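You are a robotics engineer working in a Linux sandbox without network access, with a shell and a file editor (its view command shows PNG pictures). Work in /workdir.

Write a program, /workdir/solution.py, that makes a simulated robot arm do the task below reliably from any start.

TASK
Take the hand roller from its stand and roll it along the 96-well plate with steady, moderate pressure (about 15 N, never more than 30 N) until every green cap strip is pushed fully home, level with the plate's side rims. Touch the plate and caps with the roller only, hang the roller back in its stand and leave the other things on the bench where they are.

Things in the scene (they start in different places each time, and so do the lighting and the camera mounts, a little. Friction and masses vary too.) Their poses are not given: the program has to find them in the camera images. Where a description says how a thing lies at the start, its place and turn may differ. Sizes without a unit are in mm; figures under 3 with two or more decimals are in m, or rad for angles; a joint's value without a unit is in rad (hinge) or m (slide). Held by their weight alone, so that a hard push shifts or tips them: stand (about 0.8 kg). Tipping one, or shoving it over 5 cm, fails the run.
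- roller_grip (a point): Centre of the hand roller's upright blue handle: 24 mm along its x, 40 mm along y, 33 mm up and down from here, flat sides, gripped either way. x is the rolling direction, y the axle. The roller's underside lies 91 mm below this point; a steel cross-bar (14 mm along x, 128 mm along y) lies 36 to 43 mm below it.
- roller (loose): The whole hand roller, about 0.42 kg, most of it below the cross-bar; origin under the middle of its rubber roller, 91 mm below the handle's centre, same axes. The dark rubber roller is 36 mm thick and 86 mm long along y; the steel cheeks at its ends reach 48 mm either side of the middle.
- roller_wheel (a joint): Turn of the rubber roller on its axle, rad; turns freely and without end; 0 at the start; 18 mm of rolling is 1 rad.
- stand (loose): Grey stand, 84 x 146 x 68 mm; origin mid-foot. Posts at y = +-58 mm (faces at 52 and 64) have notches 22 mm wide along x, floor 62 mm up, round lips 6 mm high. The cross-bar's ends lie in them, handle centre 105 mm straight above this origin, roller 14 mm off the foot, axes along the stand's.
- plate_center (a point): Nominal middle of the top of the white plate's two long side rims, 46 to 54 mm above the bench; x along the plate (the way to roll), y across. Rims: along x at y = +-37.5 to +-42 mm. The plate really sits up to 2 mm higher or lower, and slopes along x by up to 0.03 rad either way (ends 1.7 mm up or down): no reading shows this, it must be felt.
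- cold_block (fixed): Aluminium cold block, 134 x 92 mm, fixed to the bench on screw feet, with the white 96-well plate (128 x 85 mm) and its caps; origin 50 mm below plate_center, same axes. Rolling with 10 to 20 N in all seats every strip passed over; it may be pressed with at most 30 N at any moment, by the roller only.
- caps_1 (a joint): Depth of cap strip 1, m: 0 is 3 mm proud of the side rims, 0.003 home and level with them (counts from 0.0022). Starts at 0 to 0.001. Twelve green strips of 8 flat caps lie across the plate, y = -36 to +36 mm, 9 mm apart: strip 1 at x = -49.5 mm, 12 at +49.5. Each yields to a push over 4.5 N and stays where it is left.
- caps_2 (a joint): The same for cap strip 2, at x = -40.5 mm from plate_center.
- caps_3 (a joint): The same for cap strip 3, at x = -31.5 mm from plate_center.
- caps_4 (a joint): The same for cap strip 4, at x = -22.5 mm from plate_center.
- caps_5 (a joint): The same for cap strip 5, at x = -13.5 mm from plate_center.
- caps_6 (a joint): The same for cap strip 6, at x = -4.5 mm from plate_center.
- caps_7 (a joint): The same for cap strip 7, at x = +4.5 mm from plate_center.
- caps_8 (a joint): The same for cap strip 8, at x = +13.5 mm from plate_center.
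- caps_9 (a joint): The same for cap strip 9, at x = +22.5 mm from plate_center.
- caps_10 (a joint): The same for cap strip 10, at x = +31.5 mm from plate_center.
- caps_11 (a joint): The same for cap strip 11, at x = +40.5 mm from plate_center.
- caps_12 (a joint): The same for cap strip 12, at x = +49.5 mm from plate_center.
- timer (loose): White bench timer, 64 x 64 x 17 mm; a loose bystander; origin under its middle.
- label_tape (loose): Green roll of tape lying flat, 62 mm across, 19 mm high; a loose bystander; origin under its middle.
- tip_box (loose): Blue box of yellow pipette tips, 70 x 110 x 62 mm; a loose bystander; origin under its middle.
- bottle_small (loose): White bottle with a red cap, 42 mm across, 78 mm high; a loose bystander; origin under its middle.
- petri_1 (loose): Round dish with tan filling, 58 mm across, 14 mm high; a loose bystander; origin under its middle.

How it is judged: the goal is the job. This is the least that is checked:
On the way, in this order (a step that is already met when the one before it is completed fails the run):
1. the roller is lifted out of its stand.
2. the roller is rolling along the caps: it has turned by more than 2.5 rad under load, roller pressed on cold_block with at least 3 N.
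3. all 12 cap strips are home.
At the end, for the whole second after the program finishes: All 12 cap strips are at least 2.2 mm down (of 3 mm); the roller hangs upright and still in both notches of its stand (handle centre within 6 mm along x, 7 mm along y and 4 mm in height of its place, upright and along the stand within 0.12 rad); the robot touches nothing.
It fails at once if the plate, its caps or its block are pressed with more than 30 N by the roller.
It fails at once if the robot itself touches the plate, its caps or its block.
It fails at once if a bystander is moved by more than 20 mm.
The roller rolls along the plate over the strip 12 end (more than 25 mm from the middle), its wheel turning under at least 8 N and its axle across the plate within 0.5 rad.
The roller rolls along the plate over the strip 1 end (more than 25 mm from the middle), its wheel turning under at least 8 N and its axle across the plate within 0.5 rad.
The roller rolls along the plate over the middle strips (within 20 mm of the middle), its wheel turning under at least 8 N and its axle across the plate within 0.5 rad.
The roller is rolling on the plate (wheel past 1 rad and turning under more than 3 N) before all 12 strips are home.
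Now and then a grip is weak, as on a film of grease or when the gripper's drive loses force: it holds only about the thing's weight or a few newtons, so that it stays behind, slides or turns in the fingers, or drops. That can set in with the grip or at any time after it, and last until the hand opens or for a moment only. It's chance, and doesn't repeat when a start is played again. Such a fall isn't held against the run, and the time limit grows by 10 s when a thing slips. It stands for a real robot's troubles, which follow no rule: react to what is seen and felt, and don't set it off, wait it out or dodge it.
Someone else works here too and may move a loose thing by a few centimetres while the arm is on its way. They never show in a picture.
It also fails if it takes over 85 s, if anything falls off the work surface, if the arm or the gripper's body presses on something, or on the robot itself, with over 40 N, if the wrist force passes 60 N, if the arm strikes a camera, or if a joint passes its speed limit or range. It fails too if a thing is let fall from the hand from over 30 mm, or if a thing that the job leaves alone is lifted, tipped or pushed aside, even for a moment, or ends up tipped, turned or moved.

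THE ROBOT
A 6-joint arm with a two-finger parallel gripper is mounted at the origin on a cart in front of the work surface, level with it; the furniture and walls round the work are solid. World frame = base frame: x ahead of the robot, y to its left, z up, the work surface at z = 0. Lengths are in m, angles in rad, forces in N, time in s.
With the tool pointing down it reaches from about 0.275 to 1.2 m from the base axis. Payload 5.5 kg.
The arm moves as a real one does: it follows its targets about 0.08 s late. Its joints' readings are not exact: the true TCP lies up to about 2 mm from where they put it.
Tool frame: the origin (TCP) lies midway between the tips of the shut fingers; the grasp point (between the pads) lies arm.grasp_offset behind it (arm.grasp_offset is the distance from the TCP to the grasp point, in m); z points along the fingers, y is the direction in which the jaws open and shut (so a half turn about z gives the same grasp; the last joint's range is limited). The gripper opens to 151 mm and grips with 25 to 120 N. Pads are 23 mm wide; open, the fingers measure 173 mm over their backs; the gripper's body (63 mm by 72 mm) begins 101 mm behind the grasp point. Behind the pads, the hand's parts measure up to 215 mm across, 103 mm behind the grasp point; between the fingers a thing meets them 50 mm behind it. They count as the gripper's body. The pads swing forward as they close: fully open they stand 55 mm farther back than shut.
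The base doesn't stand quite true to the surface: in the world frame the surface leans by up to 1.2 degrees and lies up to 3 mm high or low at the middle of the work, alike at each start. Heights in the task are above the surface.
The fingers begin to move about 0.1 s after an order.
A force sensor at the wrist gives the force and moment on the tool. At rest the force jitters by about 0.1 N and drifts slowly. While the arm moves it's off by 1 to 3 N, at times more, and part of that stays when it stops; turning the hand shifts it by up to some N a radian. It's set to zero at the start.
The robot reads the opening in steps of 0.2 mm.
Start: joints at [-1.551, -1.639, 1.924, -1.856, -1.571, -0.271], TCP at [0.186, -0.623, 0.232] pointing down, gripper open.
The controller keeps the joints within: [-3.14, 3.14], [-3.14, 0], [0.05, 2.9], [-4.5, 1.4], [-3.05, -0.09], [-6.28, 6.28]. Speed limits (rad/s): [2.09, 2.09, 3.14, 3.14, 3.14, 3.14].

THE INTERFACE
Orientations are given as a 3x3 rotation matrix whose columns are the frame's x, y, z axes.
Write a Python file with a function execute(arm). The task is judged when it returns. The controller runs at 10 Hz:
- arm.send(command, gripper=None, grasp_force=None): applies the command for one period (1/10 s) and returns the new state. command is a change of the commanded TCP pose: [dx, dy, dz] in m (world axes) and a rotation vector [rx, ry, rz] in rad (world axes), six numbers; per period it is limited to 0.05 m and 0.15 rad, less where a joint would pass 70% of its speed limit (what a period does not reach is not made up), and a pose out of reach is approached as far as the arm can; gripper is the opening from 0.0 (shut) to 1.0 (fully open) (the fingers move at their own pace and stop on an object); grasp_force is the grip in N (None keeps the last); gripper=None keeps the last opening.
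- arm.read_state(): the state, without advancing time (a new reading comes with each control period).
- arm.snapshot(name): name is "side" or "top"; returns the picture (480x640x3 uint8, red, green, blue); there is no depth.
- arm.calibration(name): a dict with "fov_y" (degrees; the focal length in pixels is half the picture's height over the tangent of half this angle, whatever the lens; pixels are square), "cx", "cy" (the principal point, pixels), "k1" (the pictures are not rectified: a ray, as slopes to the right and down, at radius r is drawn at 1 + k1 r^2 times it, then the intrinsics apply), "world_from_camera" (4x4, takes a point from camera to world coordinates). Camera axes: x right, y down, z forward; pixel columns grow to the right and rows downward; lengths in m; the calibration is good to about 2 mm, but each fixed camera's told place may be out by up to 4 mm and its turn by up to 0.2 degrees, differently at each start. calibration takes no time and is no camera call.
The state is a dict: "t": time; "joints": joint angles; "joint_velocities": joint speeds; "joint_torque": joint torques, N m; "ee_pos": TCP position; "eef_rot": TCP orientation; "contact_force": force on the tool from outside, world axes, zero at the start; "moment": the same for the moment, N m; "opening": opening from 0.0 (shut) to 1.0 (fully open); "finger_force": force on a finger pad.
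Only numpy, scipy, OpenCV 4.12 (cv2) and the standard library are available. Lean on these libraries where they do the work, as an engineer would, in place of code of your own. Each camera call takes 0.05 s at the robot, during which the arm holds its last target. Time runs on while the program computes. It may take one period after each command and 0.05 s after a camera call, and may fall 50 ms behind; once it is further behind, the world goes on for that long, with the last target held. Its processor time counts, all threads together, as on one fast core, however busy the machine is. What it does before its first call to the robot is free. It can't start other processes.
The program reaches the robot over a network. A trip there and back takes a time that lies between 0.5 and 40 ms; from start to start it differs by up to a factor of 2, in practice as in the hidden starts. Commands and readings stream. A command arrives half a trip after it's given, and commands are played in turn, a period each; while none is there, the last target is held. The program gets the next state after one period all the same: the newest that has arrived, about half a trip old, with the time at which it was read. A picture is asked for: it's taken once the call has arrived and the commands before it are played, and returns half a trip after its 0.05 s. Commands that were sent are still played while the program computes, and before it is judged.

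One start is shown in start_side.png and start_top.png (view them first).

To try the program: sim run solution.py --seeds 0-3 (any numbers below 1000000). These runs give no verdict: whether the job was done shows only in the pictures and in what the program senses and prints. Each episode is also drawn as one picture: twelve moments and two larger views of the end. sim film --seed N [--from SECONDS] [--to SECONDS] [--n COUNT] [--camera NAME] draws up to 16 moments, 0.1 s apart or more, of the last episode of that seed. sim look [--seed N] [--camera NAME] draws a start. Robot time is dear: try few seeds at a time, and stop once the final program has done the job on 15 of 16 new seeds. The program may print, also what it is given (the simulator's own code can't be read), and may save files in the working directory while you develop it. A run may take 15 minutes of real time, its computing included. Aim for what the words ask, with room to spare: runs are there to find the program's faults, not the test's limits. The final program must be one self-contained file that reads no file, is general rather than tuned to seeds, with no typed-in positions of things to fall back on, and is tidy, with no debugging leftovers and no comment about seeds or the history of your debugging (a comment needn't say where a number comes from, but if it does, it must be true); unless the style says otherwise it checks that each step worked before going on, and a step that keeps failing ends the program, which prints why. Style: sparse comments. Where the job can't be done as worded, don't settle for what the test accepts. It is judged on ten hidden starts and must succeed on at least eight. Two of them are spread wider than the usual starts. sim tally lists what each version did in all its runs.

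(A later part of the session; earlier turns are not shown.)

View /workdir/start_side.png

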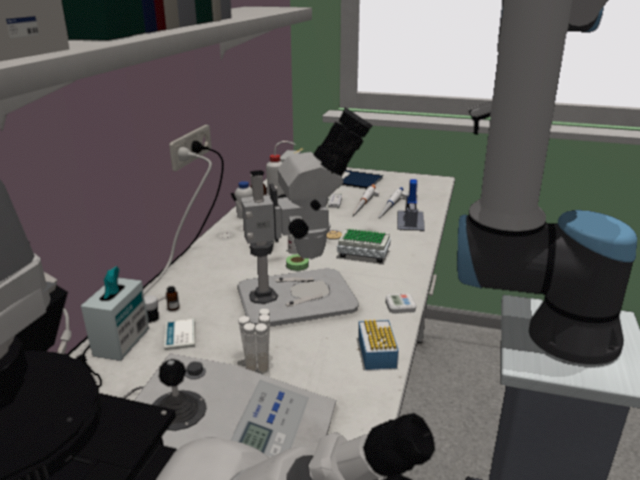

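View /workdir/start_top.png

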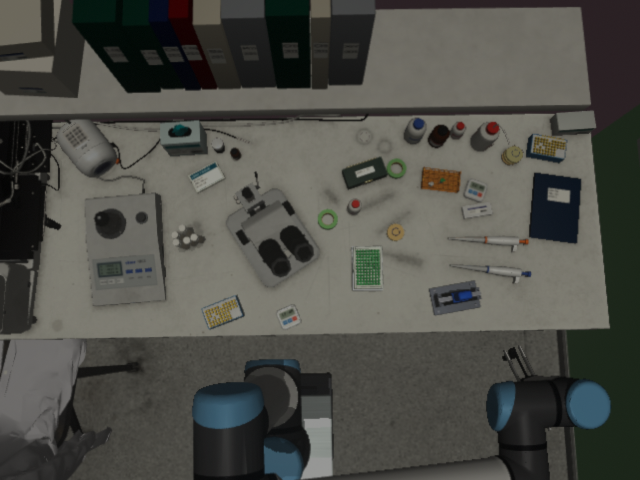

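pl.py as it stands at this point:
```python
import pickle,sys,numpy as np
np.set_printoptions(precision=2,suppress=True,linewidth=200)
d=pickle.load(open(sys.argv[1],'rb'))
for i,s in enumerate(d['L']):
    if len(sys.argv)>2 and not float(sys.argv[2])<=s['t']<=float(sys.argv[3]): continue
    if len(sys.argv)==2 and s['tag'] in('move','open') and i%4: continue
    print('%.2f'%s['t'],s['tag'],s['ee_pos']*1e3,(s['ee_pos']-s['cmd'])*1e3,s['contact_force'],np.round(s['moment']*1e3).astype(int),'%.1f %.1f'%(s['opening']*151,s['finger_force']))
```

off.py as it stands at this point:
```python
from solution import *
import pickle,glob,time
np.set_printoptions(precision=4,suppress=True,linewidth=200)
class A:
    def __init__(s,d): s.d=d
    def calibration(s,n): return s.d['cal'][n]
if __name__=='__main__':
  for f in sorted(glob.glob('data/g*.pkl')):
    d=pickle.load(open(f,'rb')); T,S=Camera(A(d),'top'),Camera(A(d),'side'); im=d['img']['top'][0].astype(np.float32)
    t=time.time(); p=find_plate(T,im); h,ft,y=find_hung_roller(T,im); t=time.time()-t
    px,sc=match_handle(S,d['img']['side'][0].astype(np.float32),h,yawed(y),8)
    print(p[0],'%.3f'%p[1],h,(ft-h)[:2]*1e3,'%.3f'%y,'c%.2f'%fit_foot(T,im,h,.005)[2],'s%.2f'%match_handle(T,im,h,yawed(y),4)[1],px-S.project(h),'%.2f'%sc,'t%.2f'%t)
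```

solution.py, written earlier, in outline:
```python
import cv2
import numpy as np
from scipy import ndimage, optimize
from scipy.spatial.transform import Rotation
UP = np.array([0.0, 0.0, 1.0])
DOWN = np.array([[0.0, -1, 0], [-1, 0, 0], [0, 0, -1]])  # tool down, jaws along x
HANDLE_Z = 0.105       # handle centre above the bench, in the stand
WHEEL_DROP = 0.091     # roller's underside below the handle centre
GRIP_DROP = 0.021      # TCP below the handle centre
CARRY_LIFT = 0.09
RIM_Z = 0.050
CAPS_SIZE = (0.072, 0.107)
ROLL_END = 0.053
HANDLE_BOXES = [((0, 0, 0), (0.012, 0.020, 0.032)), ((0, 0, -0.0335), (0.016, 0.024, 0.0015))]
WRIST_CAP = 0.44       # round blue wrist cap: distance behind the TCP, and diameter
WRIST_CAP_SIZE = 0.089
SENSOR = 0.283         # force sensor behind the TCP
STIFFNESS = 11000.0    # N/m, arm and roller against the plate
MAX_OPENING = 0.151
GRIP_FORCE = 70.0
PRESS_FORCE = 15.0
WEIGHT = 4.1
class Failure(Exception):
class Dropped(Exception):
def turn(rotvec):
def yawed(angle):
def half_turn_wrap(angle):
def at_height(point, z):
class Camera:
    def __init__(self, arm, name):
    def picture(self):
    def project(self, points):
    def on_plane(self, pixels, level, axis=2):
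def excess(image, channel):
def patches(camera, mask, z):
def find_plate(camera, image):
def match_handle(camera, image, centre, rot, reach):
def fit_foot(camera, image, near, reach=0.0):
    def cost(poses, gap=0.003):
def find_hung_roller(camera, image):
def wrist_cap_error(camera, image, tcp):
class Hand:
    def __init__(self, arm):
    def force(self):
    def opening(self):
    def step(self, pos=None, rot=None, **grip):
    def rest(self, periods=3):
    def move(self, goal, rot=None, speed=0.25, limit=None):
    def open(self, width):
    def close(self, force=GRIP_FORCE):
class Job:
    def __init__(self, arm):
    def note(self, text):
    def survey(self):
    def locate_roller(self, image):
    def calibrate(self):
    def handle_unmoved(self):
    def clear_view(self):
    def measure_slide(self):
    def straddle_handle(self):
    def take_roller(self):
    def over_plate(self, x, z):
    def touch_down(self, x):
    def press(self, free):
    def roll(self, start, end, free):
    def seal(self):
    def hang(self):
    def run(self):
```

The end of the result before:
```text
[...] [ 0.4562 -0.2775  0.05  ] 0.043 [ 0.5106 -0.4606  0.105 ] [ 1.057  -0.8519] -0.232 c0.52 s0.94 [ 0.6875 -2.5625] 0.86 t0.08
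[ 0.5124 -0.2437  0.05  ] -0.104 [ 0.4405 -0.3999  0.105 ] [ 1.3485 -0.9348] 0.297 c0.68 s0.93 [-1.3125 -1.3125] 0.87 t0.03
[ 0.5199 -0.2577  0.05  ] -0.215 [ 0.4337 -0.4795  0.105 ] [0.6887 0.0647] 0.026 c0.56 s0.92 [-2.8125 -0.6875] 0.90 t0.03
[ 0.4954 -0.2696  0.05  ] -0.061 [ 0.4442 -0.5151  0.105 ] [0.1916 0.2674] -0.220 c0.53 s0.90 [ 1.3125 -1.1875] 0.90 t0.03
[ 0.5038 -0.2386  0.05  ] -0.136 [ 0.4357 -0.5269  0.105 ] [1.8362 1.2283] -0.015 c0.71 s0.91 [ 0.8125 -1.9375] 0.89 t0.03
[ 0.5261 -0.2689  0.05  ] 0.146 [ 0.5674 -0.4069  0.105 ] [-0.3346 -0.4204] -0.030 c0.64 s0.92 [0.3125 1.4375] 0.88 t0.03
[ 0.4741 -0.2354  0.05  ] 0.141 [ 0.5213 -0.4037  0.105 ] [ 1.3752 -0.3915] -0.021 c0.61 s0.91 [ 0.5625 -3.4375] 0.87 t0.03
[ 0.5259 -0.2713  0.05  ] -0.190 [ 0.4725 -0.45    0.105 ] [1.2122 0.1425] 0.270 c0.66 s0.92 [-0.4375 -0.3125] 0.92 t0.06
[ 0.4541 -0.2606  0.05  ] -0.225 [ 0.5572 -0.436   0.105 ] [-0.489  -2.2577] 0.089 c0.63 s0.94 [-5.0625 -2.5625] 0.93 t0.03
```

```bash
cd /workdir; cat solution.py wrap.txt > dev.py; time sim run dev.py --seeds 1-6
```

```text
seed 1: ran (39.78 s)
  peaks (forces smoothed over 0.04 s; joint_speed as a share of its limit): {'wrist_N': 13.38, 'joint_speed': 0.22}
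  printed:
      0.0 s: DBG handle [ 0.5869 -0.3653  0.105 ] foot [ 0.5865 -0.3651  0.    ] yaw -0.282 side [ 0.5625 -2.5625] 0.89
      3.4 s: DBG cap [-0.0042  0.0058  0.    ]
      3.4 s: DBG unmoved [0.0789 0.1989] 0.89
      5.8 s: DBG unmoved [0.0789 0.3239] 0.89
      6.9 s: DBG closed 22.0 [ 0.2887 -0.2196 -0.4614 -0.1941 -0.1388 -0.0026]
      7.8 s: DBG load 4.25
      7.8 s: DBG bias [-0.3125 -0.6875] 0.82
     10.4 s: DBG slide [ 2.3101  0.     -1.6482] 0.94
     13.9 s: DBG touch -0.0010
     21.6 s: DBG pass 13.7 15.0 16.6 bumps 1.89 z 0.1166
     28.2 s: DBG pass 14.3 14.9 15.5 bumps 0.12 z 0.1155
     29.1 s: DBG liftoff [-0.0061  0.0544 -0.4206  0.0066 -0.0027  0.0003]
     31.2 s: DBG slide [-0.4968 -0.     -0.1171] 0.80
     35.7 s: DBG hung True 0.0021 [-2.0053  1.9466 11.439   0.7761  0.766   0.0018]
     38.2 s: DBG handle [ 0.5937 -0.3719  0.105 ] foot [ 0.5907 -0.371   0.    ] yaw -0.280 side [ 1.4375 -1.6875] 0.88
    /workdir/logs/r002_720.pkl
seed 2: ran (39.92 s)
  peaks (forces smoothed over 0.04 s; joint_speed as a share of its limit): {'wrist_N': 12.98, 'joint_speed': 0.2}
  printed:
      0.0 s: DBG handle [ 0.5885 -0.3755  0.105 ] foot [ 0.5884 -0.3774  0.    ] yaw 0.095 side [-0.6875  1.0625] 0.91
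      3.4 s: DBG cap [ 0.0017  0.0023 -0.    ]
      3.4 s: DBG unmoved [-0.1228  0.0297] 0.92
      5.8 s: DBG unmoved [-0.1228  0.0297] 0.92
      6.9 s: DBG closed 22.0 [ 0.2678  0.0335  3.5713  0.1035 -0.1271 -0.0031]
      7.8 s: DBG load 4.56
      7.8 s: DBG bias [-2.9375  1.4375] 0.93
     10.5 s: DBG slide [-1.6297 -0.     -0.8532] 0.86
     13.8 s: DBG touch 0.0018
     21.3 s: DBG pass 13.5 15.0 17.2 bumps 1.98 z 0.1195
     28.0 s: DBG pass 14.1 15.0 15.7 bumps 0.10 z 0.1191
     28.9 s: DBG liftoff [ 0.3425  0.0222 -0.0408 -0.006   0.0116 -0.0059]
     31.1 s: DBG slide [ 0.3026  0.     -0.1178] 0.93
     35.8 s: DBG hung True -0.0000 [-1.2101  1.7877  9.8534  0.6124  0.5774  0.0021]
     38.3 s: DBG handle [ 0.5893 -0.3774  0.105 ] foot [ 0.5866 -0.3797  0.    ] yaw 0.094 side [-1.5625  1.3125] 0.91
    /workdir/logs/r001_148.pkl
seed 3: ran (39.45 s, 0.08 s of it while the program computed)
  peaks (forces smoothed over 0.04 s; joint_speed as a share of its limit): {'wrist_N': 13.57, 'joint_speed': 0.23}
  printed:
      0.0 s: DBG handle [ 0.5107 -0.4606  0.105 ] foot [ 0.5116 -0.4615  0.    ] yaw -0.233 side [ 0.6875 -2.5625] 0.86
      2.9 s: DBG cap [-0.0007 -0.0021  0.    ]
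      2.9 s: DBG unmoved [0.3637 0.4395] 0.84
      5.2 s: DBG unmoved [0.3637 0.3145] 0.86
      6.4 s: DBG closed 22.0 [-0.1596  0.4765  4.1396  0.134  -0.0094  0.002 ]
      7.3 s: DBG load 3.80
      7.3 s: DBG bias [-0.4375 -2.5625] 0.86
     10.0 s: DBG slide [ 1.4385 -0.     -1.3091] 0.92
     13.6 s: DBG touch -0.0014
     20.9 s: DBG pass 13.5 15.1 16.9 bumps 2.15 z 0.1171
     27.6 s: DBG pass 14.2 14.9 15.4 bumps 0.10 z 0.1157
     28.5 s: DBG liftoff [ 0.0336 -0.2887 -0.172   0.0024 -0.0003 -0.0003]
     30.7 s: DBG slide [-1.2107  0.     -0.73  ] 0.83
     35.4 s: DBG hung True 0.0001 [-1.2714  1.5145  9.251   0.6931  0.4776  0.0085]
     37.9 s: DBG handle [ 0.5134 -0.4588  0.105 ] foot [ 0.5124 -0.4595  0.    ] yaw -0.232 side [ 1.3125 -2.8125] 0.87
    /workdir/logs/r004_700.pkl
seed 4: ran (39.11 s)
  peaks (forces smoothed over 0.04 s; joint_speed as a share of its limit): {'wrist_N': 13.89, 'joint_speed': 0.19}
  printed:
      0.0 s: DBG handle [ 0.4338 -0.4796  0.105 ] foot [ 0.4344 -0.4795  0.    ] yaw 0.025 side [-2.8125 -0.6875] 0.90
      2.3 s: DBG cap [-0.0062  0.0038  0.    ]
      2.3 s: DBG unmoved [-0.4412  0.3349] 0.89
      4.7 s: DBG unmoved [-0.4412  0.4599] 0.89
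      5.8 s: DBG closed 22.0 [ 0.6886  0.3219  5.0597  0.1801 -0.1898  0.0178]
      6.7 s: DBG load 3.91
      6.7 s: DBG bias [-1.4375  0.5625] 0.93
      9.6 s: DBG slide [-1.1623  0.     -1.4537] 0.81
     12.7 s: DBG touch 0.0026
     20.4 s: DBG pass 13.6 15.1 17.3 bumps 2.02 z 0.1216
     27.1 s: DBG pass 14.1 14.8 15.5 bumps 0.15 z 0.1194
     28.0 s: DBG liftoff [ 0.073  -0.1496 -0.1489 -0.006  -0.0035  0.004 ]
     30.4 s: DBG slide [ 0.4902  0.     -0.7654] 0.91
     35.0 s: DBG hung True 0.0000 [-0.9876  2.4457 10.7551  0.9483  0.4937  0.0017]
     37.5 s: DBG handle [ 0.4397 -0.4835  0.105 ] foot [ 0.4406 -0.4834  0.    ] yaw 0.025 side [-1.4375  0.0625] 0.90
    /workdir/logs/r003_900.pkl
seed 5: ran (47.18 s)
  peaks (forces smoothed over 0.04 s; joint_speed as a share of its limit): {'wrist_N': 14.22, 'joint_speed': 0.29}
  printed:
      0.0 s: DBG handle [ 0.4406 -0.3999  0.105 ] foot [ 0.4419 -0.4008  0.    ] yaw 0.297 side [-1.1875 -1.3125] 0.87
      2.6 s: DBG cap [-0.0026  0.0023 -0.    ]
      2.6 s: DBG unmoved [-0.1486  0.2858] 0.86
      5.0 s: DBG unmoved [-0.1486  0.4108] 0.86
      6.2 s: DBG closed 22.0 [ 0.5541 -0.6317  1.4355 -0.2028 -0.2185 -0.0102]
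      7.1 s: DBG load 2.47
      7.1 s: the grip did not hold
      9.6 s: DBG handle [ 0.4432 -0.4019  0.105 ] foot [ 0.4444 -0.403   0.    ] yaw 0.295 side [-0.4375 -0.5625] 0.86
     11.1 s: DBG unmoved [ 0.    -0.125] 0.86
     13.4 s: DBG unmoved [0. 0.] 0.85
     14.6 s: DBG closed 22.0 [ 0.1004  0.3358  4.8348  0.0888 -0.0183 -0.0062]
     15.5 s: DBG load 3.70
     15.5 s: DBG bias [0.4375 0.1875] 0.90
     17.8 s: DBG slide [-3.0916 -0.     -2.6411] 0.89
     21.4 s: DBG touch -0.0020
     28.9 s: DBG pass 13.4 15.1 17.0 bumps 2.05 z 0.1176
     35.6 s: DBG pass 14.0 14.8 15.7 bumps 0.14 z 0.1156
     36.5 s: DBG liftoff [ 0.089   0.3159 -0.0905  0.0236 -0.0059  0.0033]
     38.4 s: DBG slide [-0.2964 -0.     -2.0343] 0.91
     43.1 s: DBG hung True -0.0005 [-2.2712  3.3751 16.8854  1.2603  0.8085  0.0098]
     45.6 s: DBG handle [ 0.4438 -0.4023  0.105 ] foot [ 0.4443 -0.4029  0.    ] yaw 0.298 side [-0.4375 -0.4375] 0.86
    /workdir/logs/r006_253.pkl
seed 6: ran (39.62 s)
  peaks (forces smoothed over 0.04 s; joint_speed as a share of its limit): {'wrist_N': 13.23, 'joint_speed': 0.25}
  printed:
      0.0 s: DBG handle [ 0.444 -0.515  0.105] foot [ 0.4444 -0.515   0.    ] yaw -0.220 side [ 1.3125 -1.1875] 0.90
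      2.3 s: DBG cap [ 0.0009 -0.0015 -0.    ]
      2.3 s: DBG unmoved [-0.5513  0.5562] 0.90
      4.7 s: DBG unmoved [-0.5513  0.6812] 0.90
      5.8 s: DBG closed 22.0 [-0.0022  0.3503  4.0126  0.1228 -0.0521 -0.0006]
      6.7 s: DBG load 4.22
      6.7 s: DBG bias [-0.4375 -1.1875] 0.89
      9.6 s: DBG slide [-0.1842  0.     -0.0406] 0.92
     13.3 s: DBG touch -0.0001
     20.8 s: DBG pass 13.8 15.0 17.0 bumps 2.20 z 0.1176
     27.5 s: DBG pass 14.2 15.0 15.5 bumps 0.11 z 0.1172
     28.4 s: DBG liftoff [ 0.2109  0.0414 -0.2374 -0.0065 -0.0112  0.0007]
     30.8 s: DBG slide [-0.2333  0.      0.0903] 0.88
     35.5 s: DBG hung True 0.0002 [-0.8279  1.7291  7.761   0.6377  0.3293 -0.0013]
     38.0 s: DBG handle [ 0.4457 -0.514   0.105 ] foot [ 0.4435 -0.5136  0.    ] yaw -0.220 side [ 0.8125 -1.3125] 0.90
    /workdir/logs/r005_120.pkl
seed 1 drawn, picture: /workdir/pics/film_19_1.png
seed 2 drawn, picture: /workdir/pics/film_19_2.png
seed 3 drawn, picture: /workdir/pics/film_19_3.png
seed 4 drawn, picture: /workdir/pics/film_19_4.png
seed 5 drawn, picture: /workdir/pics/film_19_5.png
seed 6 drawn, picture: /workdir/pics/film_19_6.png
6 run

real	3m14.027s
user	0m0.040s
sys	0m0.005s
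```

```bash
cd /workdir; python3 pl.py logs/r006_253.pkl 5.3 7.8; echo; python3 pl.py logs/r002_720.pkl 6 8.2;python3 pl.py logs/r002_720.pkl 34.5 36.3
```

View /workdir/pics/film_19_1.png

```text
5.37 rest<take_roller [ 443.14 -402.22   84.  ] [-0.  0. -0.] [ 0.16 -0.33 -0.09] [-12 -14 -10] 70.0 0.0
5.47 close<take_roller [ 443.14 -402.22   84.  ] [-0.  0. -0.] [ 0.18 -0.3   0.12] [-10 -13  -9] 70.0 0.0
5.57 close<take_roller [ 443.15 -402.23   84.  ] [ 0. -0.  0.] [ 0.25 -0.46 -0.05] [ -9 -19 -21] 59.7 0.0
5.67 close<take_roller [ 443.15 -402.22   84.  ] [ 0.  0. -0.] [ 0.21 -0.19 -0.18] [-17 -15 -17] 43.6 0.0
5.77 close<take_roller [ 443.14 -402.22   84.  ] [-0.  0. -0.] [ 0.18 -0.22 -0.13] [-20 -19 -13] 27.7 0.0
5.87 close<take_roller [ 443.42 -402.58   84.43] [ 0.28 -0.36  0.43] [ 0.78 -0.05  5.08] [ 150 -216  -21] 22.0 70.7
5.97 close<take_roller [ 443.43 -402.59   84.44] [ 0.28 -0.36  0.44] [ 0.66 -0.03  4.94] [ 127 -209  -12] 22.0 70.7
6.07 rest<take_roller [ 443.36 -402.5    84.33] [ 0.22 -0.28  0.33] [-0.32 -0.84  0.43] [-71 154 -25] 23.0 40.7
6.17 rest<take_roller [ 443.27 -402.41   84.19] [ 0.13 -0.19  0.19] [ 0.71 -0.87  1.45] [-215 -230  -19] 23.3 28.7
6.27 move<take_roller [ 443.25 -402.38   84.22] [ 0.1  -0.15 -0.4 ] [ 0.66 -0.75 -0.89] [-219 -186  -14] 23.3 28.3
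6.37 move<take_roller [ 443.03 -402.03   84.52] [-0.12  0.2  -1.48] [ 0.4  -0.28 -2.82] [-69 -89 -16] 23.3 28.0
6.47 move<take_roller [ 443.02 -402.     85.72] [-0.12  0.22 -1.65] [ 0.34 -0.2  -2.67] [ 11 -45 -14] 23.3 28.0
6.57 move<take_roller [ 443.03 -402.03   87.02] [-0.11  0.2  -0.98] [ 0.28 -0.01 -2.4 ] [ 16  12 -15] 23.3 28.0
6.67 rest<take_roller [ 443.06 -402.09   87.72] [-0.08  0.13 -0.28] [ 0.5  -0.31 -2.41] [-54 -24 -26] 23.3 28.0
6.77 rest<take_roller [ 443.05 -402.07   87.82] [-0.09  0.15 -0.18] [ 0.48 -0.6  -2.54] [-113  -87  -20] 23.3 28.0
6.87 rest<take_roller [ 443.05 -402.07   87.82] [-0.09  0.16 -0.18] [ 0.46 -0.56 -2.49] [-108  -91  -21] 23.3 28.0
6.97 rest<take_roller [ 443.05 -402.07   87.82] [-0.09  0.15 -0.18] [ 0.39 -0.6  -2.4 ] [-111  -92  -30] 23.3 28.0
7.07 rest<take_roller [ 443.05 -402.07   87.81] [-0.09  0.16 -0.19] [ 0.46 -0.49 -2.49] [-116  -77  -14] 23.3 28.0
7.17 open<take_roller [ 443.05 -402.07   87.81] [-0.09  0.16 -0.19] [ 0.32 -0.47 -2.24] [-112  -83  -26] 23.3 28.0
7.27 open<take_roller [ 443.12 -402.18   87.93] [-0.03  0.05 -0.07] [ 0.62 -0.55  0.13] [-33 -15 -28] 33.7 0.0
7.37 open<take_roller [ 443.14 -402.22   87.99] [-0.    0.   -0.01] [ 0.38 -0.38 -0.07] [-34   4 -20] 49.5 0.0
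7.47 open<take_roller [ 443.14 -402.22   88.  ] [-0.  0. -0.] [ 0.22 -0.39  0.03] [-22 -10 -14] 65.6 0.0
7.57 open<take_roller [ 443.15 -402.23   88.  ] [ 0. -0.  0.] [ 0.21 -0.42 -0.03] [-27 -11 -16] 70.0 0.0
7.67 move<clear_view [ 443.06 -402.1    88.37] [-0.08  0.13 -3.32] [-0.08 -0.13 -1.06] [ -6   0 -18] 70.0 0.0
7.77 move<clear_view [ 442.98 -401.99   92.12] [-0.16  0.24 -9.32] [ 0.36  0.06 -1.51] [  9  11 -10] 70.0 0.0

6.02 rest<take_roller [ 591.15 -371.08   84.  ] [-0.  0. -0.] [-1.83 -0.47  0.07] [ -6   5 -20] 70.0 0.0
6.12 rest<take_roller [ 591.15 -371.08   84.  ] [-0.  0. -0.] [-1.9  -0.55  0.15] [ -6   4 -26] 70.0 0.0
6.22 close<take_roller [ 591.15 -371.08   84.  ] [ 0. -0.  0.] [-1.89 -0.56  0.1 ] [ -6   8 -21] 70.0 0.0
6.32 close<take_roller [ 591.15 -371.08   84.  ] [0. 0. 0.] [-1.96 -0.68 -0.14] [ -7  15 -30] 58.3 0.0
6.42 close<take_roller [ 591.15 -371.08   84.  ] [-0.  0. -0.] [-1.87 -0.65  0.02] [-14  14 -17] 42.3 0.0
6.52 close<take_roller [ 591.08 -371.07   84.  ] [-0.07  0.   -0.  ] [-6.26  0.1   3.61] [ 361 1521  -13] 26.4 1.7
6.62 close<take_roller [ 591.4  -371.31   84.37] [ 0.25 -0.23  0.37] [-1.8  -0.17  4.02] [ 85 -37 -20] 22.0 70.1
6.72 close<take_roller [ 591.4  -371.31   84.37] [ 0.25 -0.23  0.37] [-1.73 -0.1   3.85] [106 -25 -19] 22.0 70.1
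6.82 rest<take_roller [ 591.24 -371.2    84.18] [ 0.09 -0.12  0.18] [-1.78 -0.83 -2.88] [-235   -7  -25] 23.1 30.0
6.92 rest<take_roller [ 591.18 -371.13   84.02] [ 0.03 -0.05  0.02] [-1.57 -0.73 -0.35] [-200 -134  -26] 23.7 13.4
7.02 move<take_roller [ 591.15 -371.1    84.09] [ 0.   -0.02 -0.53] [-1.05 -0.79 -1.19] [-185 -240  -16] 23.7 13.1
7.12 move<take_roller [ 591.09 -370.99   84.68] [-0.06  0.09 -1.32] [-1.48 -0.36 -1.28] [ -79 -259  -30] 23.7 13.1
7.22 move<take_roller [ 591.1  -371.     85.96] [-0.05  0.08 -1.41] [-1.45 -0.36 -1.28] [ -38 -138  -22] 23.7 13.1
7.32 move<take_roller [ 591.05 -370.96   87.18] [-0.1   0.11 -0.82] [-2.05 -0.71 -4.13] [-13  30 -24] 22.0 70.4
7.42 rest<take_roller [ 590.93 -370.85   87.58] [-0.22  0.23 -0.42] [-1.99 -0.78 -4.16] [-35  -7 -11] 22.0 70.4
7.52 rest<take_roller [ 590.89 -370.81   87.61] [-0.26  0.27 -0.39] [-2.02 -0.67 -4.12] [-41  -2 -14] 22.0 70.4
7.62 rest<take_roller [ 590.88 -370.8    87.59] [-0.27  0.28 -0.41] [-2.05 -0.5  -4.3 ] [-43  -2 -24] 22.0 70.4
7.72 rest<take_roller [ 590.88 -370.8    87.59] [-0.27  0.28 -0.41] [-1.88 -0.65 -4.08] [-47 -12 -26] 22.0 70.4
7.82 rest<take_roller [ 590.88 -370.8    87.59] [-0.27  0.28 -0.41] [-1.93 -0.7  -4.05] [-47 -11 -19] 22.0 70.4
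7.98 move<take_roller [ 590.79 -370.7    87.85] [-0.36  0.37 -2.15] [-1.96 -0.69 -4.57] [ -7  21 -23] 22.0 70.4
8.08 move<take_roller [ 590.74 -370.66   90.13] [-0.41  0.42 -5.36] [-1.95 -0.46 -4.96] [-30  14 -26] 22.0 70.4
8.18 move<take_roller [ 590.73 -370.66   95.64] [-0.42  0.42 -8.06] [-1.5  -0.58 -5.16] [-28  -1 -15] 22.0 70.4
34.52 hang<run [ 590.88 -370.8    93.33] [-0.27  0.28  0.25] [-1.6  -0.74 -3.88] [-40 -10 -21] 22.0 70.5
34.62 hang<run [ 590.88 -370.8    92.62] [-0.27  0.28  0.24] [-1.83 -0.56 -3.67] [-43  -8 -27] 22.0 70.5
34.72 hang<run [ 590.88 -370.8    91.93] [-0.27  0.28  0.24] [-1.72 -0.77 -4.14] [-49 -14 -16] 22.0 70.5
34.82 hang<run [ 590.88 -370.8    91.22] [-0.27  0.28  0.24] [-1.63 -0.88 -4.21] [-46  -8 -15] 22.0 70.5
34.92 hang<run [ 590.88 -370.79   90.53] [-0.27  0.28  0.24] [-1.59 -0.83 -4.02] [-34  -5 -14] 22.0 70.5
35.02 hang<run [ 590.88 -370.79   89.82] [-0.27  0.28  0.24] [-1.62 -0.93 -3.93] [-50   2 -25] 22.0 70.5
35.12 hang<run [ 590.88 -370.8    89.13] [-0.27  0.28  0.24] [-1.63 -0.85 -3.93] [-43  -6 -20] 22.0 70.5
35.22 hang<run [ 590.88 -370.79   88.43] [-0.27  0.28  0.24] [-1.8  -0.72 -3.93] [-44  -1 -19] 22.0 70.5
35.32 hang<run [ 590.88 -370.8    87.73] [-0.27  0.28  0.25] [-1.55 -0.67 -4.1 ] [-51 -10 -25] 22.0 70.5
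35.42 hang<run [ 590.88 -370.8    87.03] [-0.27  0.28  0.25] [-1.81 -0.47 -3.92] [-47   0 -22] 22.0 70.5
35.52 hang<run [ 591.01 -370.92   86.56] [-0.14  0.16  0.47] [-3.07  0.5   3.59] [490 487 -26] 22.0 71.4
35.62 rest<hang [ 591.29 -371.21   86.49] [ 0.14 -0.13  0.41] [-3.74  1.45  7.66] [766 763 -18] 22.0 72.1
35.72 rest<hang [ 591.33 -371.25   86.5 ] [ 0.18 -0.17  0.42] [-3.82  1.42  7.21] [739 760 -18] 22.0 72.0
35.82 open<hang [ 591.33 -371.25   86.5 ] [ 0.18 -0.17  0.42] [-3.82  1.11  6.78] [714 744 -18] 22.0 72.0
35.92 open<hang [ 591.15 -371.07   86.13] [0.   0.01 0.05] [-1.89 -0.7   0.17] [ -6   9 -16] 33.7 0.0
36.02 open<hang [ 591.15 -371.08   86.09] [-0.    0.    0.01] [-1.79 -0.63  0.38] [ -7  24 -28] 49.7 0.0
36.12 open<hang [ 591.15 -371.08   86.08] [-0.  0.  0.] [-1.98 -0.59  0.52] [ -4  20 -18] 65.8 0.0
36.22 open<hang [ 591.15 -371.08   86.09] [ 0. -0.  0.] [-1.88 -0.66  0.19] [ -3  16 -22] 70.0 0.0
```

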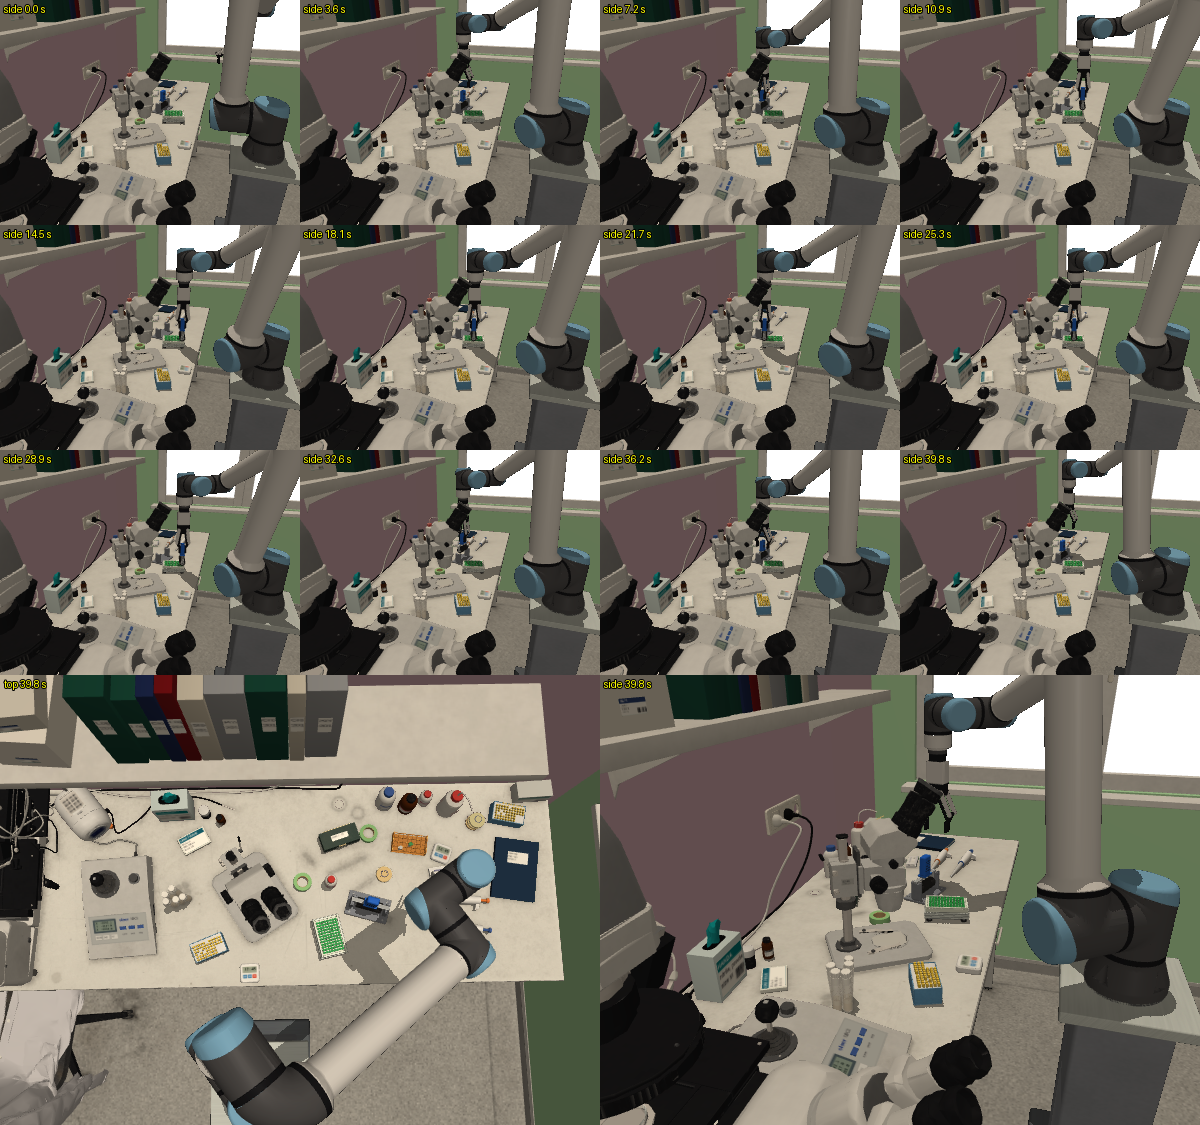

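```bash
cd /workdir; cat > c.py <<'E'
from off import *
import solution
for f in sorted(glob.glob('logs/r00*.pkl')):
    d=pickle.load(open(f,'rb')); T=Camera(A(d),'top')
    print(f)
    for n,s,im in d['I'][1:-2]:
        if n!='top': continue
        o=[]
        for h in(.43,.44,.45):
            solution.WRIST_CAP=h; e=wrist_cap_error(T,im.astype(np.float32),s['ee_pos']); o.append(None if e is None else e[:2]*1e3)
        print('  ',s['ee_pos'],o)
E
python3 c.py
cat solution.py wrap.txt > dev.py; cat >> dev.py <<'E'
CARRY_LIFT=0.075
def _run(self):
    self.survey(); self.take_roller(); h=self.hand; h.holding=False
    i=len(_os.listdir('/workdir/logs')); u0=[.1,.3,.5,.7][int(self.top.focal*0+self.top.rot[0,0]*1e6)%4]
    a=h.pos; b=self.over_plate(-ROLL_END,a[2]); r0=h.rot; rv=Rotation.from_matrix(yawed(self.plate_yaw)@DOWN@r0.T).as_rotvec()
    done=False
    for u in np.linspace(0,1,13)[1:]:
        u=u*u*(3-2*u); k={}
        if u>=u0 and not done: k=dict(gripper=.027/.151); done=True
        h.step(a+u*(b-a),turn(u*rv)@r0,**k)
    print(u0); h.rest(5); self.clear_view()
Job.run=_run
E
sim run dev.py --seeds 20-25 | grep -v DBG
```

```text
logs/r001_148.pkl
   [ 0.5885 -0.3755  0.165 ] [array([3.9473, 0.0797]), array([1.7291, 2.3133]), array([-0.4891,  4.547 ])]
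   [ 0.5867 -0.5397  0.174 ] [array([ 4.1588, -2.5878]), array([1.9376, 1.039 ]), array([-0.2836,  4.6658])]
logs/r002_720.pkl
   [ 0.5869 -0.3653  0.165 ] [array([-2.136 ,  3.5868]), array([-4.2081,  5.807 ]), array([-6.2801,  8.0272])]
   [ 0.5907 -0.5309  0.174 ] [array([-2.0051,  1.8458]), array([-4.1257,  5.494 ]), array([-6.2463,  9.1422])]
logs/r003_900.pkl
   [ 0.4338 -0.4796  0.165 ] [array([-5.48  ,  0.6409]), array([-6.2288,  3.8364]), array([-6.9776,  7.032 ])]
   [ 0.4406 -0.6433  0.174 ] [array([-5.7263, -0.6221]), array([-6.5364,  3.9915]), array([-7.3465,  8.6051])]
logs/r004_700.pkl
   [ 0.5107 -0.4606  0.165 ] [array([ 0.7089, -5.0881]), array([-0.7238, -2.1093]), array([-2.1566,  0.8694])]
   [ 0.5123 -0.6194  0.174 ] [array([ 3.157 , -7.8533]), array([ 1.6797, -3.5147]), array([0.2024, 0.8239])]
logs/r005_120.pkl
   [ 0.444 -0.515  0.165] [array([ 1.885 , -4.7539]), array([ 0.8644, -1.4499]), array([-0.1563,  1.8541])]
   [ 0.4435 -0.6736  0.174 ] [array([ 2.5957, -6.3662]), array([ 1.5657, -1.7163]), array([0.5356, 2.9337])]
logs/r006_253.pkl
   [ 0.4406 -0.3999  0.165 ] [array([-1.5455, -0.164 ]), array([-2.5808,  2.3177]), array([-3.6161,  4.7995])]
   [ 0.4445 -0.5632  0.174 ] [array([-1.4173, -1.5984]), array([-2.4935,  2.2599]), array([-3.5697,  6.1182])]
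   [ 0.4444 -0.563   0.174 ] [array([-1.5866, -1.6291]), array([-2.6607,  2.228 ]), array([-3.7348,  6.0851])]
seed 20: ran (13.5 s)
  peaks (forces smoothed over 0.04 s; joint_speed as a share of its limit): {'wrist_N': 9.99, 'joint_speed': 0.2}
  printed:
    0.5
    /workdir/logs/r007_255.pkl
seed 21: ran (13.88 s)
  peaks (forces smoothed over 0.04 s; joint_speed as a share of its limit): {'wrist_N': 7.83, 'joint_speed': 0.19}
  printed:
    0.5
    /workdir/logs/r008_513.pkl
seed 22: ran (14.56 s)
  peaks (forces smoothed over 0.04 s; joint_speed as a share of its limit): {'wrist_N': 6.98, 'joint_speed': 0.21}
  printed:
    0.5
    /workdir/logs/r010_979.pkl
seed 23: ran (14.0 s)
  peaks (forces smoothed over 0.04 s; joint_speed as a share of its limit): {'wrist_N': 7.06, 'joint_speed': 0.2}
  printed:
    0.3
    /workdir/logs/r009_971.pkl
seed 24: ran (13.52 s)
  peaks (forces smoothed over 0.04 s; joint_speed as a share of its limit): {'wrist_N': 9.39, 'joint_speed': 0.18}
  printed:
    0.5
    /workdir/logs/r011_577.pkl
seed 25: ran (14.37 s)
  peaks (forces smoothed over 0.04 s; joint_speed as a share of its limit): {'wrist_N': 6.18, 'joint_speed': 0.2}
  printed:
    0.3
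    /workdir/logs/r012_858.pkl
seed 20 drawn, picture: /workdir/pics/film_25_20.png
seed 21 drawn, picture: /workdir/pics/film_25_21.png
seed 22 drawn, picture: /workdir/pics/film_25_22.png
seed 23 drawn, picture: /workdir/pics/film_25_23.png
seed 24 drawn, picture: /workdir/pics/film_25_24.png
seed 25 drawn, picture: /workdir/pics/film_25_25.png
6 run
```

```bash
cd /workdir; cat > v7.py <<'E'
from off import *
import sys
T=[]
for f in sys.argv[1:]:
    d=pickle.load(open(f,'rb')); row=[]
    for n,s,im in d['I'][-2:]:
        x,y=Camera(A(d),n).project(np.array([.5,-.33,0.04])).astype(int); w=70 if n=='top' else 60
        row.append(cv2.resize(np.clip(im[y-w:y+w,x-w:x+w,::-1]*1.3,0,255).astype(np.uint8),(480,480),interpolation=cv2.INTER_CUBIC))
    T.append(np.hstack(row))
if len(T)%2:T.append(T[0]*0)
cv2.imwrite('t.png',np.vstack([np.hstack(T[i:i+2]) for i in range(0,len(T),2)]))
E
python3 v7.py logs/r00[789]* logs/r01[012]*
```

View /workdir/t.png

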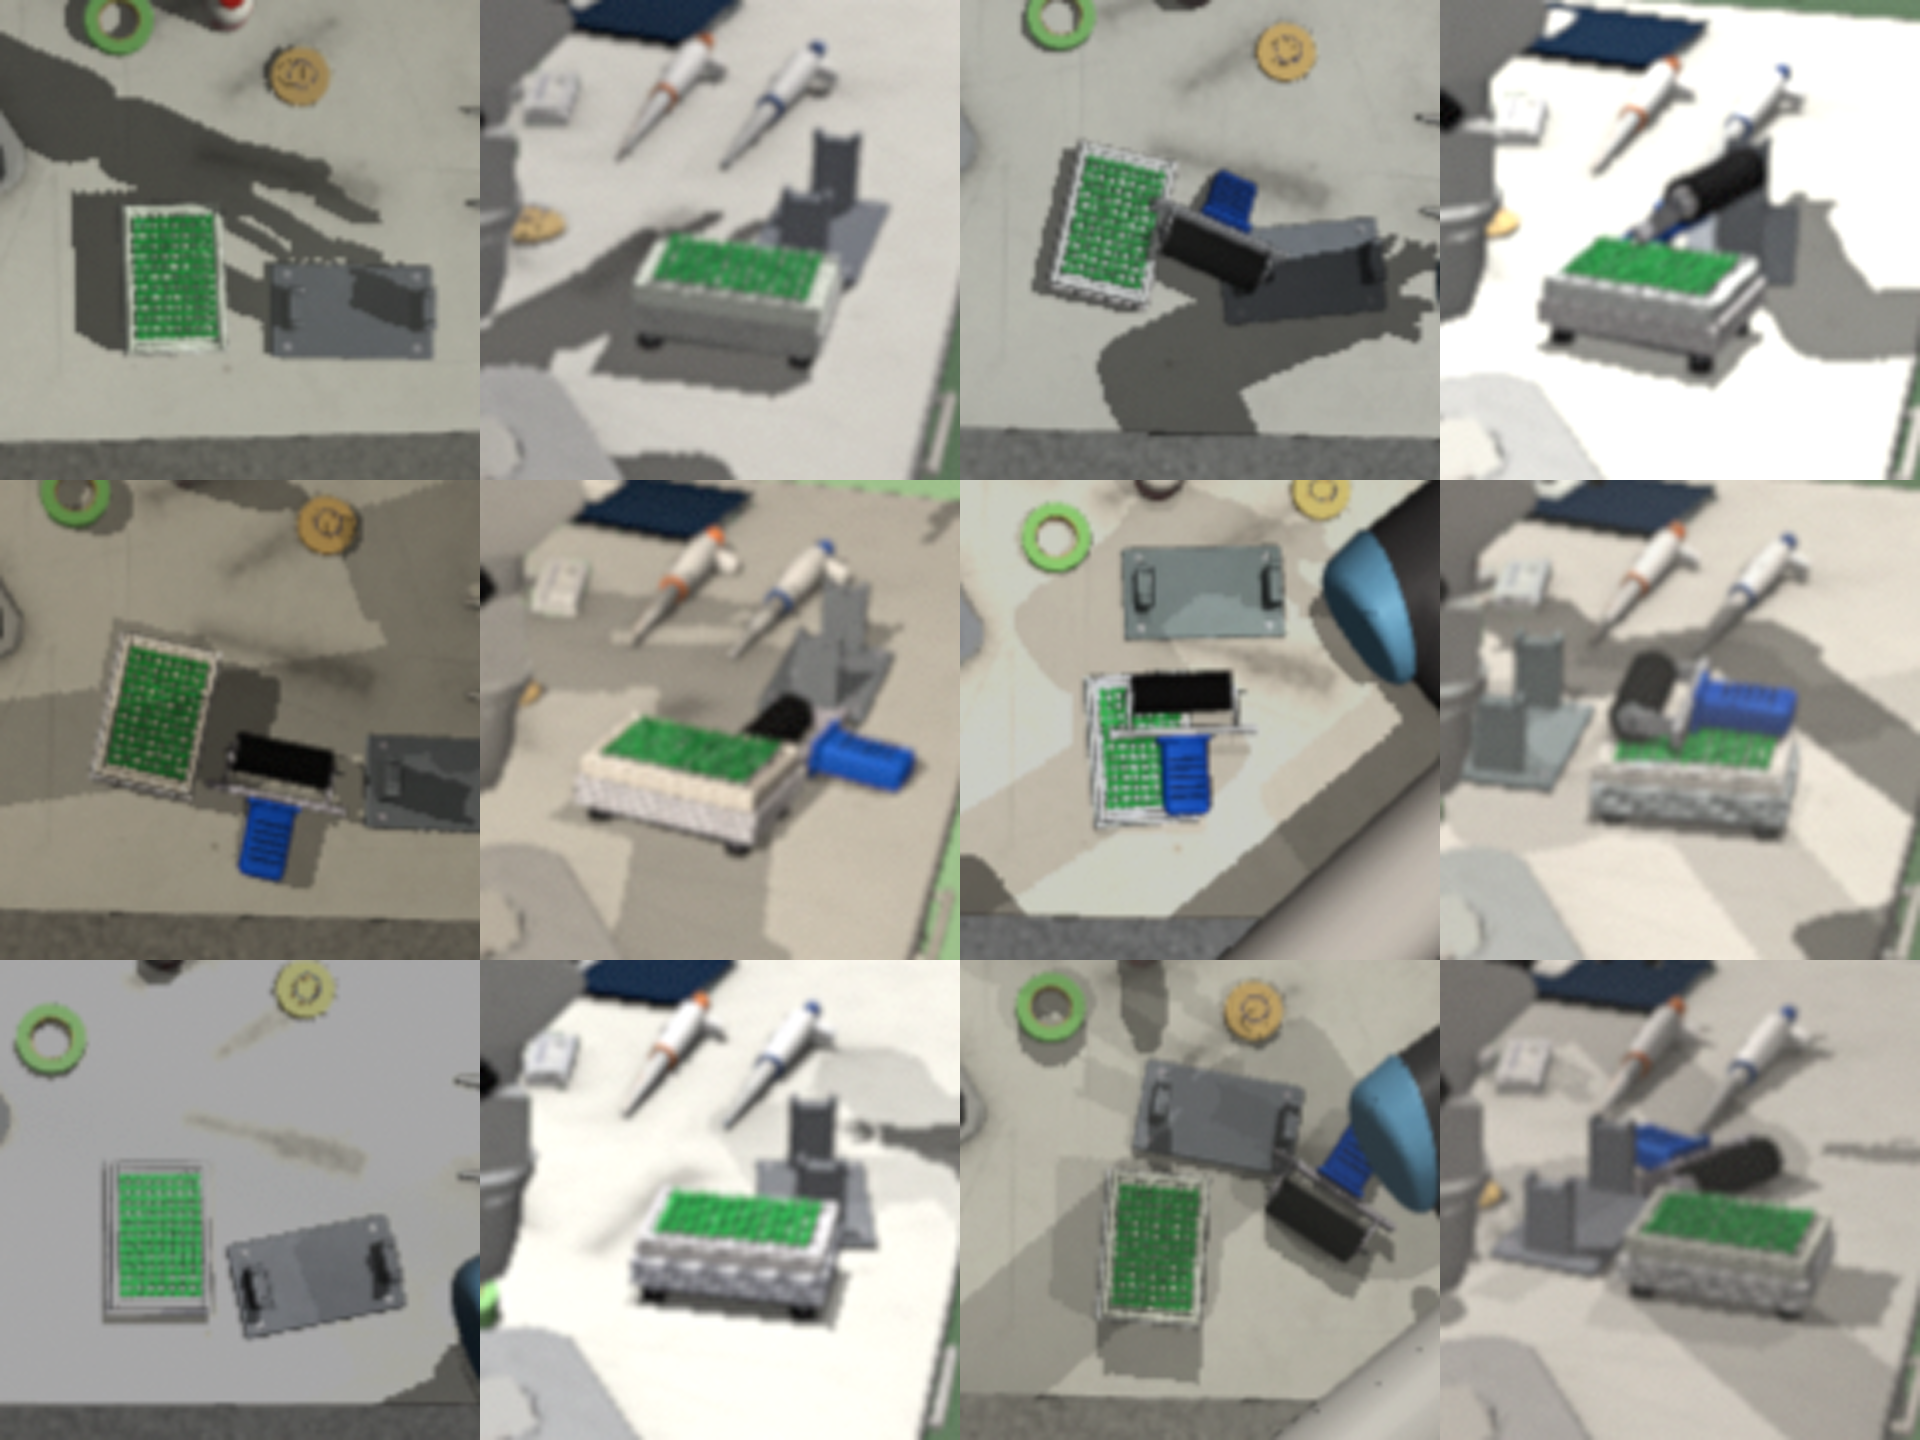

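```bash
cd /workdir; sim film --seed 20 --from 9.2 --to 13 --n 16; python3 pl.py logs/r007_255.pkl 9 13.5
```

```text
picture: /workdir/pics/part_0_20.png
9.09 _run<execute [ 419.38 -264.79  158.95] [ 0.47 -3.53 -0.05] [ 0.9   1.56 -0.36] [189  71  -7] 27.0 0.1
9.19 rest<_run [ 418.97 -261.57  159.01] [ 0.06 -0.3   0.01] [0.72 1.18 0.02] [147  72   1] 27.0 0.1
9.29 rest<_run [ 418.9 -261.2  159. ] [-0.01  0.07  0.  ] [0.67 0.41 0.09] [16 61 -8] 27.0 0.1
9.39 rest<_run [ 418.89 -261.24  158.99] [-0.02  0.03 -0.01] [0.82 0.48 0.13] [36 73 -7] 27.0 0.1
9.49 rest<_run [ 418.89 -261.25  158.99] [-0.02  0.02 -0.01] [0.86 0.3  0.08] [ 28  80 -11] 27.0 0.1
9.59 rest<_run [ 418.89 -261.25  158.98] [-0.02  0.01 -0.02] [0.92 0.2  0.2 ] [22 77 -6] 27.0 0.1
9.69 move<clear_view [ 418.89 -261.26  158.99] [-0.02  0.01 -0.01] [0.85 0.27 0.12] [34 74 -5] 27.0 0.1
9.79 move<clear_view [ 418.89 -261.26  158.99] [-0.02  0.01 -0.01] [0.63 0.36 0.18] [30 69 -1] 27.0 0.1
9.89 move<clear_view [ 418.89 -261.68  158.98] [-0.19  1.91 -0.02] [0.76 0.66 0.29] [145 110 -14] 27.0 0.1
9.99 move<clear_view [ 419.12 -264.42  158.92] [-0.45  5.82 -0.08] [0.84 1.16 0.04] [222 101 -14] 27.0 0.1
10.09 move<clear_view [ 419.65 -271.2   158.99] [-0.7   9.54 -0.01] [ 0.94  0.92 -0.03] [237 130  -7] 27.0 0.1
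10.19 move<clear_view [ 420.46 -281.83  159.01] [-0.92 12.79  0.01] [ 1.05  1.18 -0.54] [103  30 -20] 27.0 0.0
10.29 move<clear_view [ 421.55 -295.94  159.16] [-1.06 15.42  0.16] [-0.16  0.57  4.56] [164 516 -23] 27.0 2.2
10.39 move<clear_view [ 422.96 -312.9   159.42] [-1.07 17.62  0.42] [1.15 1.14 1.48] [572 -35 -13] 27.0 0.7
10.49 move<clear_view [ 424.24 -331.87  159.11] [-1.35 19.73  0.11] [ 1.33 -0.09  0.54] [ 73   4 -13] 27.0 0.0
10.59 move<clear_view [ 425.8  -352.97  159.1 ] [-1.45 21.15  0.1 ] [1.18 0.1  0.83] [ 54  -7 -10] 27.0 0.0
10.69 move<clear_view [ 427.47 -375.5   159.1 ] [-1.52 22.11  0.1 ] [ 1.26  0.61 -0.3 ] [ 45  -1 -20] 27.0 0.0
10.79 move<clear_view [ 429.2  -398.97  159.1 ] [-1.56 22.61  0.1 ] [ 1.08  0.56 -0.15] [ 19 -11 -19] 27.0 0.0
10.89 move<clear_view [ 430.96 -422.89  159.1 ] [-1.57 22.65  0.1 ] [0.62 0.24 0.03] [  5  -6 -19] 27.0 0.0
10.99 move<clear_view [ 432.72 -446.79  159.1 ] [-1.55 22.24  0.1 ] [ 1.27 -0.27 -0.53] [ -5   1 -16] 27.0 0.0
11.09 move<clear_view [ 434.43 -470.18  159.09] [-1.5  21.37  0.09] [ 0.59 -0.34 -0.63] [-32 -12 -14] 27.0 0.0
11.19 move<clear_view [ 436.07 -492.58  159.07] [-1.42 20.05  0.07] [ 0.81 -0.36  0.45] [-47 -10  -6] 27.0 0.0
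11.29 move<clear_view [ 437.6  -513.52  159.05] [-1.31 18.27  0.05] [ 0.57 -0.27  0.47] [-63 -12  -9] 27.0 0.0
11.39 move<clear_view [ 438.98 -532.5   159.03] [-1.16 16.04  0.03] [ 1.22 -1.29  0.46] [-93 -11 -10] 27.0 0.0
11.49 move<clear_view [ 440.17 -549.02  159.  ] [-0.99 13.38  0.  ] [ 1.7  -0.58 -0.07] [-96 -15  -9] 27.0 0.0
11.59 move<clear_view [ 441.17 -562.68  158.99] [-0.77 10.23 -0.01] [ 1.37 -0.61  0.07] [-112  -28  -18] 27.0 0.0
11.69 move<clear_view [ 441.91 -572.92  159.01] [-0.52  6.64  0.01] [ 1.75 -0.44  0.01] [-131  -15  -11] 27.0 0.0
11.79 move<clear_view [ 442.37 -579.29  158.96] [-0.24  2.59 -0.04] [ 1.08 -0.31 -0.19] [-153  -14   -4] 27.0 0.0
11.89 rest<clear_view [ 442.55 -581.69  158.95] [-0.06  0.19 -0.05] [ 1.02 -0.1  -0.01] [-89 -10 -12] 27.0 0.0
11.99 rest<clear_view [ 442.59 -581.92  158.96] [-0.02 -0.04 -0.04] [0.83 0.15 0.13] [-15 -13  -4] 27.0 0.0
```

```bash
cd /workdir; cat > c.py <<'E'
from off import *
np.set_printoptions(precision=2)
for f in sorted(glob.glob('logs/r0*.pkl')):
    L=pickle.load(open(f,'rb'))['L']; W=np.array([np.r_[s['contact_force'],s['moment']*1e3] for s in L]); tg=[s['tag'] for s in L]
    i=max(k for k in range(1,len(L)) if tg[k].startswith('close') and not tg[k-1].startswith('close'))
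    j=[k for k in range(i,len(L)-5) if all(t.startswith('rest') for t in tg[k:k+5])][0]
    d=W[j+2:j+5].mean(0)-W[i-3:i+1].mean(0); R=L[i]['eef_rot']@DOWN
    print(f,L[i]['ee_pos'],'%.2f'%np.arctan2(R[1,0],R[0,0]),d[:3]@R,d[3:]@R,sorted(set(int(s['finger_force']//10) for s in L[i+5:] if s['opening']<.17 )))
E
python3 c.py
```

```text
logs/r001_148.pkl [ 0.59 -0.38  0.08] 0.09 [-0.01  0.03 -4.56] [-41.28 -18.48  -5.43] [6, 7]
logs/r002_720.pkl [ 0.59 -0.37  0.08] -0.28 [-0.06 -0.05 -4.25] [-35.62 -27.98  -0.78] [1, 3, 7]
logs/r003_900.pkl [ 0.44 -0.48  0.08] 0.03 [ 0.1  -0.4  -3.89] [-51.87 -16.63   2.55] [6, 7]
logs/r004_700.pkl [ 0.51 -0.46  0.08] -0.23 [-0.24 -0.15 -3.81] [-38.48 -21.65  -3.96] [6, 7]
logs/r005_120.pkl [ 0.44 -0.51  0.08] -0.22 [ 0.09  0.34 -4.14] [-27.09 -23.08 -12.68] [6, 7]
logs/r006_253.pkl [ 0.44 -0.4   0.08] 0.30 [-0.26  0.18 -3.72] [-23.95  -0.8   18.19] [6, 7]
logs/r007_255.pkl [ 0.44 -0.42  0.08] -0.04 [ 0.1  -0.03 -4.25] [-41.68 -12.91   1.35] [6]
logs/r008_513.pkl [ 0.48 -0.43  0.08] 0.11 [-0.38 -0.33 -4.24] [-37.59 -26.55   4.9 ] [6]
logs/r009_971.pkl [ 0.46 -0.52  0.08] -0.03 [ 0.21 -0.51 -4.16] [-40.47 -18.05  -6.69] [6, 7]
logs/r010_979.pkl [ 0.63 -0.33  0.08] 0.02 [-0.02  0.28 -4.68] [-25.68 -18.81   3.14] [6, 7]
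logs/r011_577.pkl [ 0.44 -0.41  0.08] 0.20 [ 0.05 -0.13 -4.27] [-49.28 -13.05   0.69] [6, 7]
logs/r012_858.pkl [ 0.59 -0.35  0.08] -0.16 [-0.04 -0.05 -3.87] [-36.64 -22.4   -7.06] [6, 7]
```

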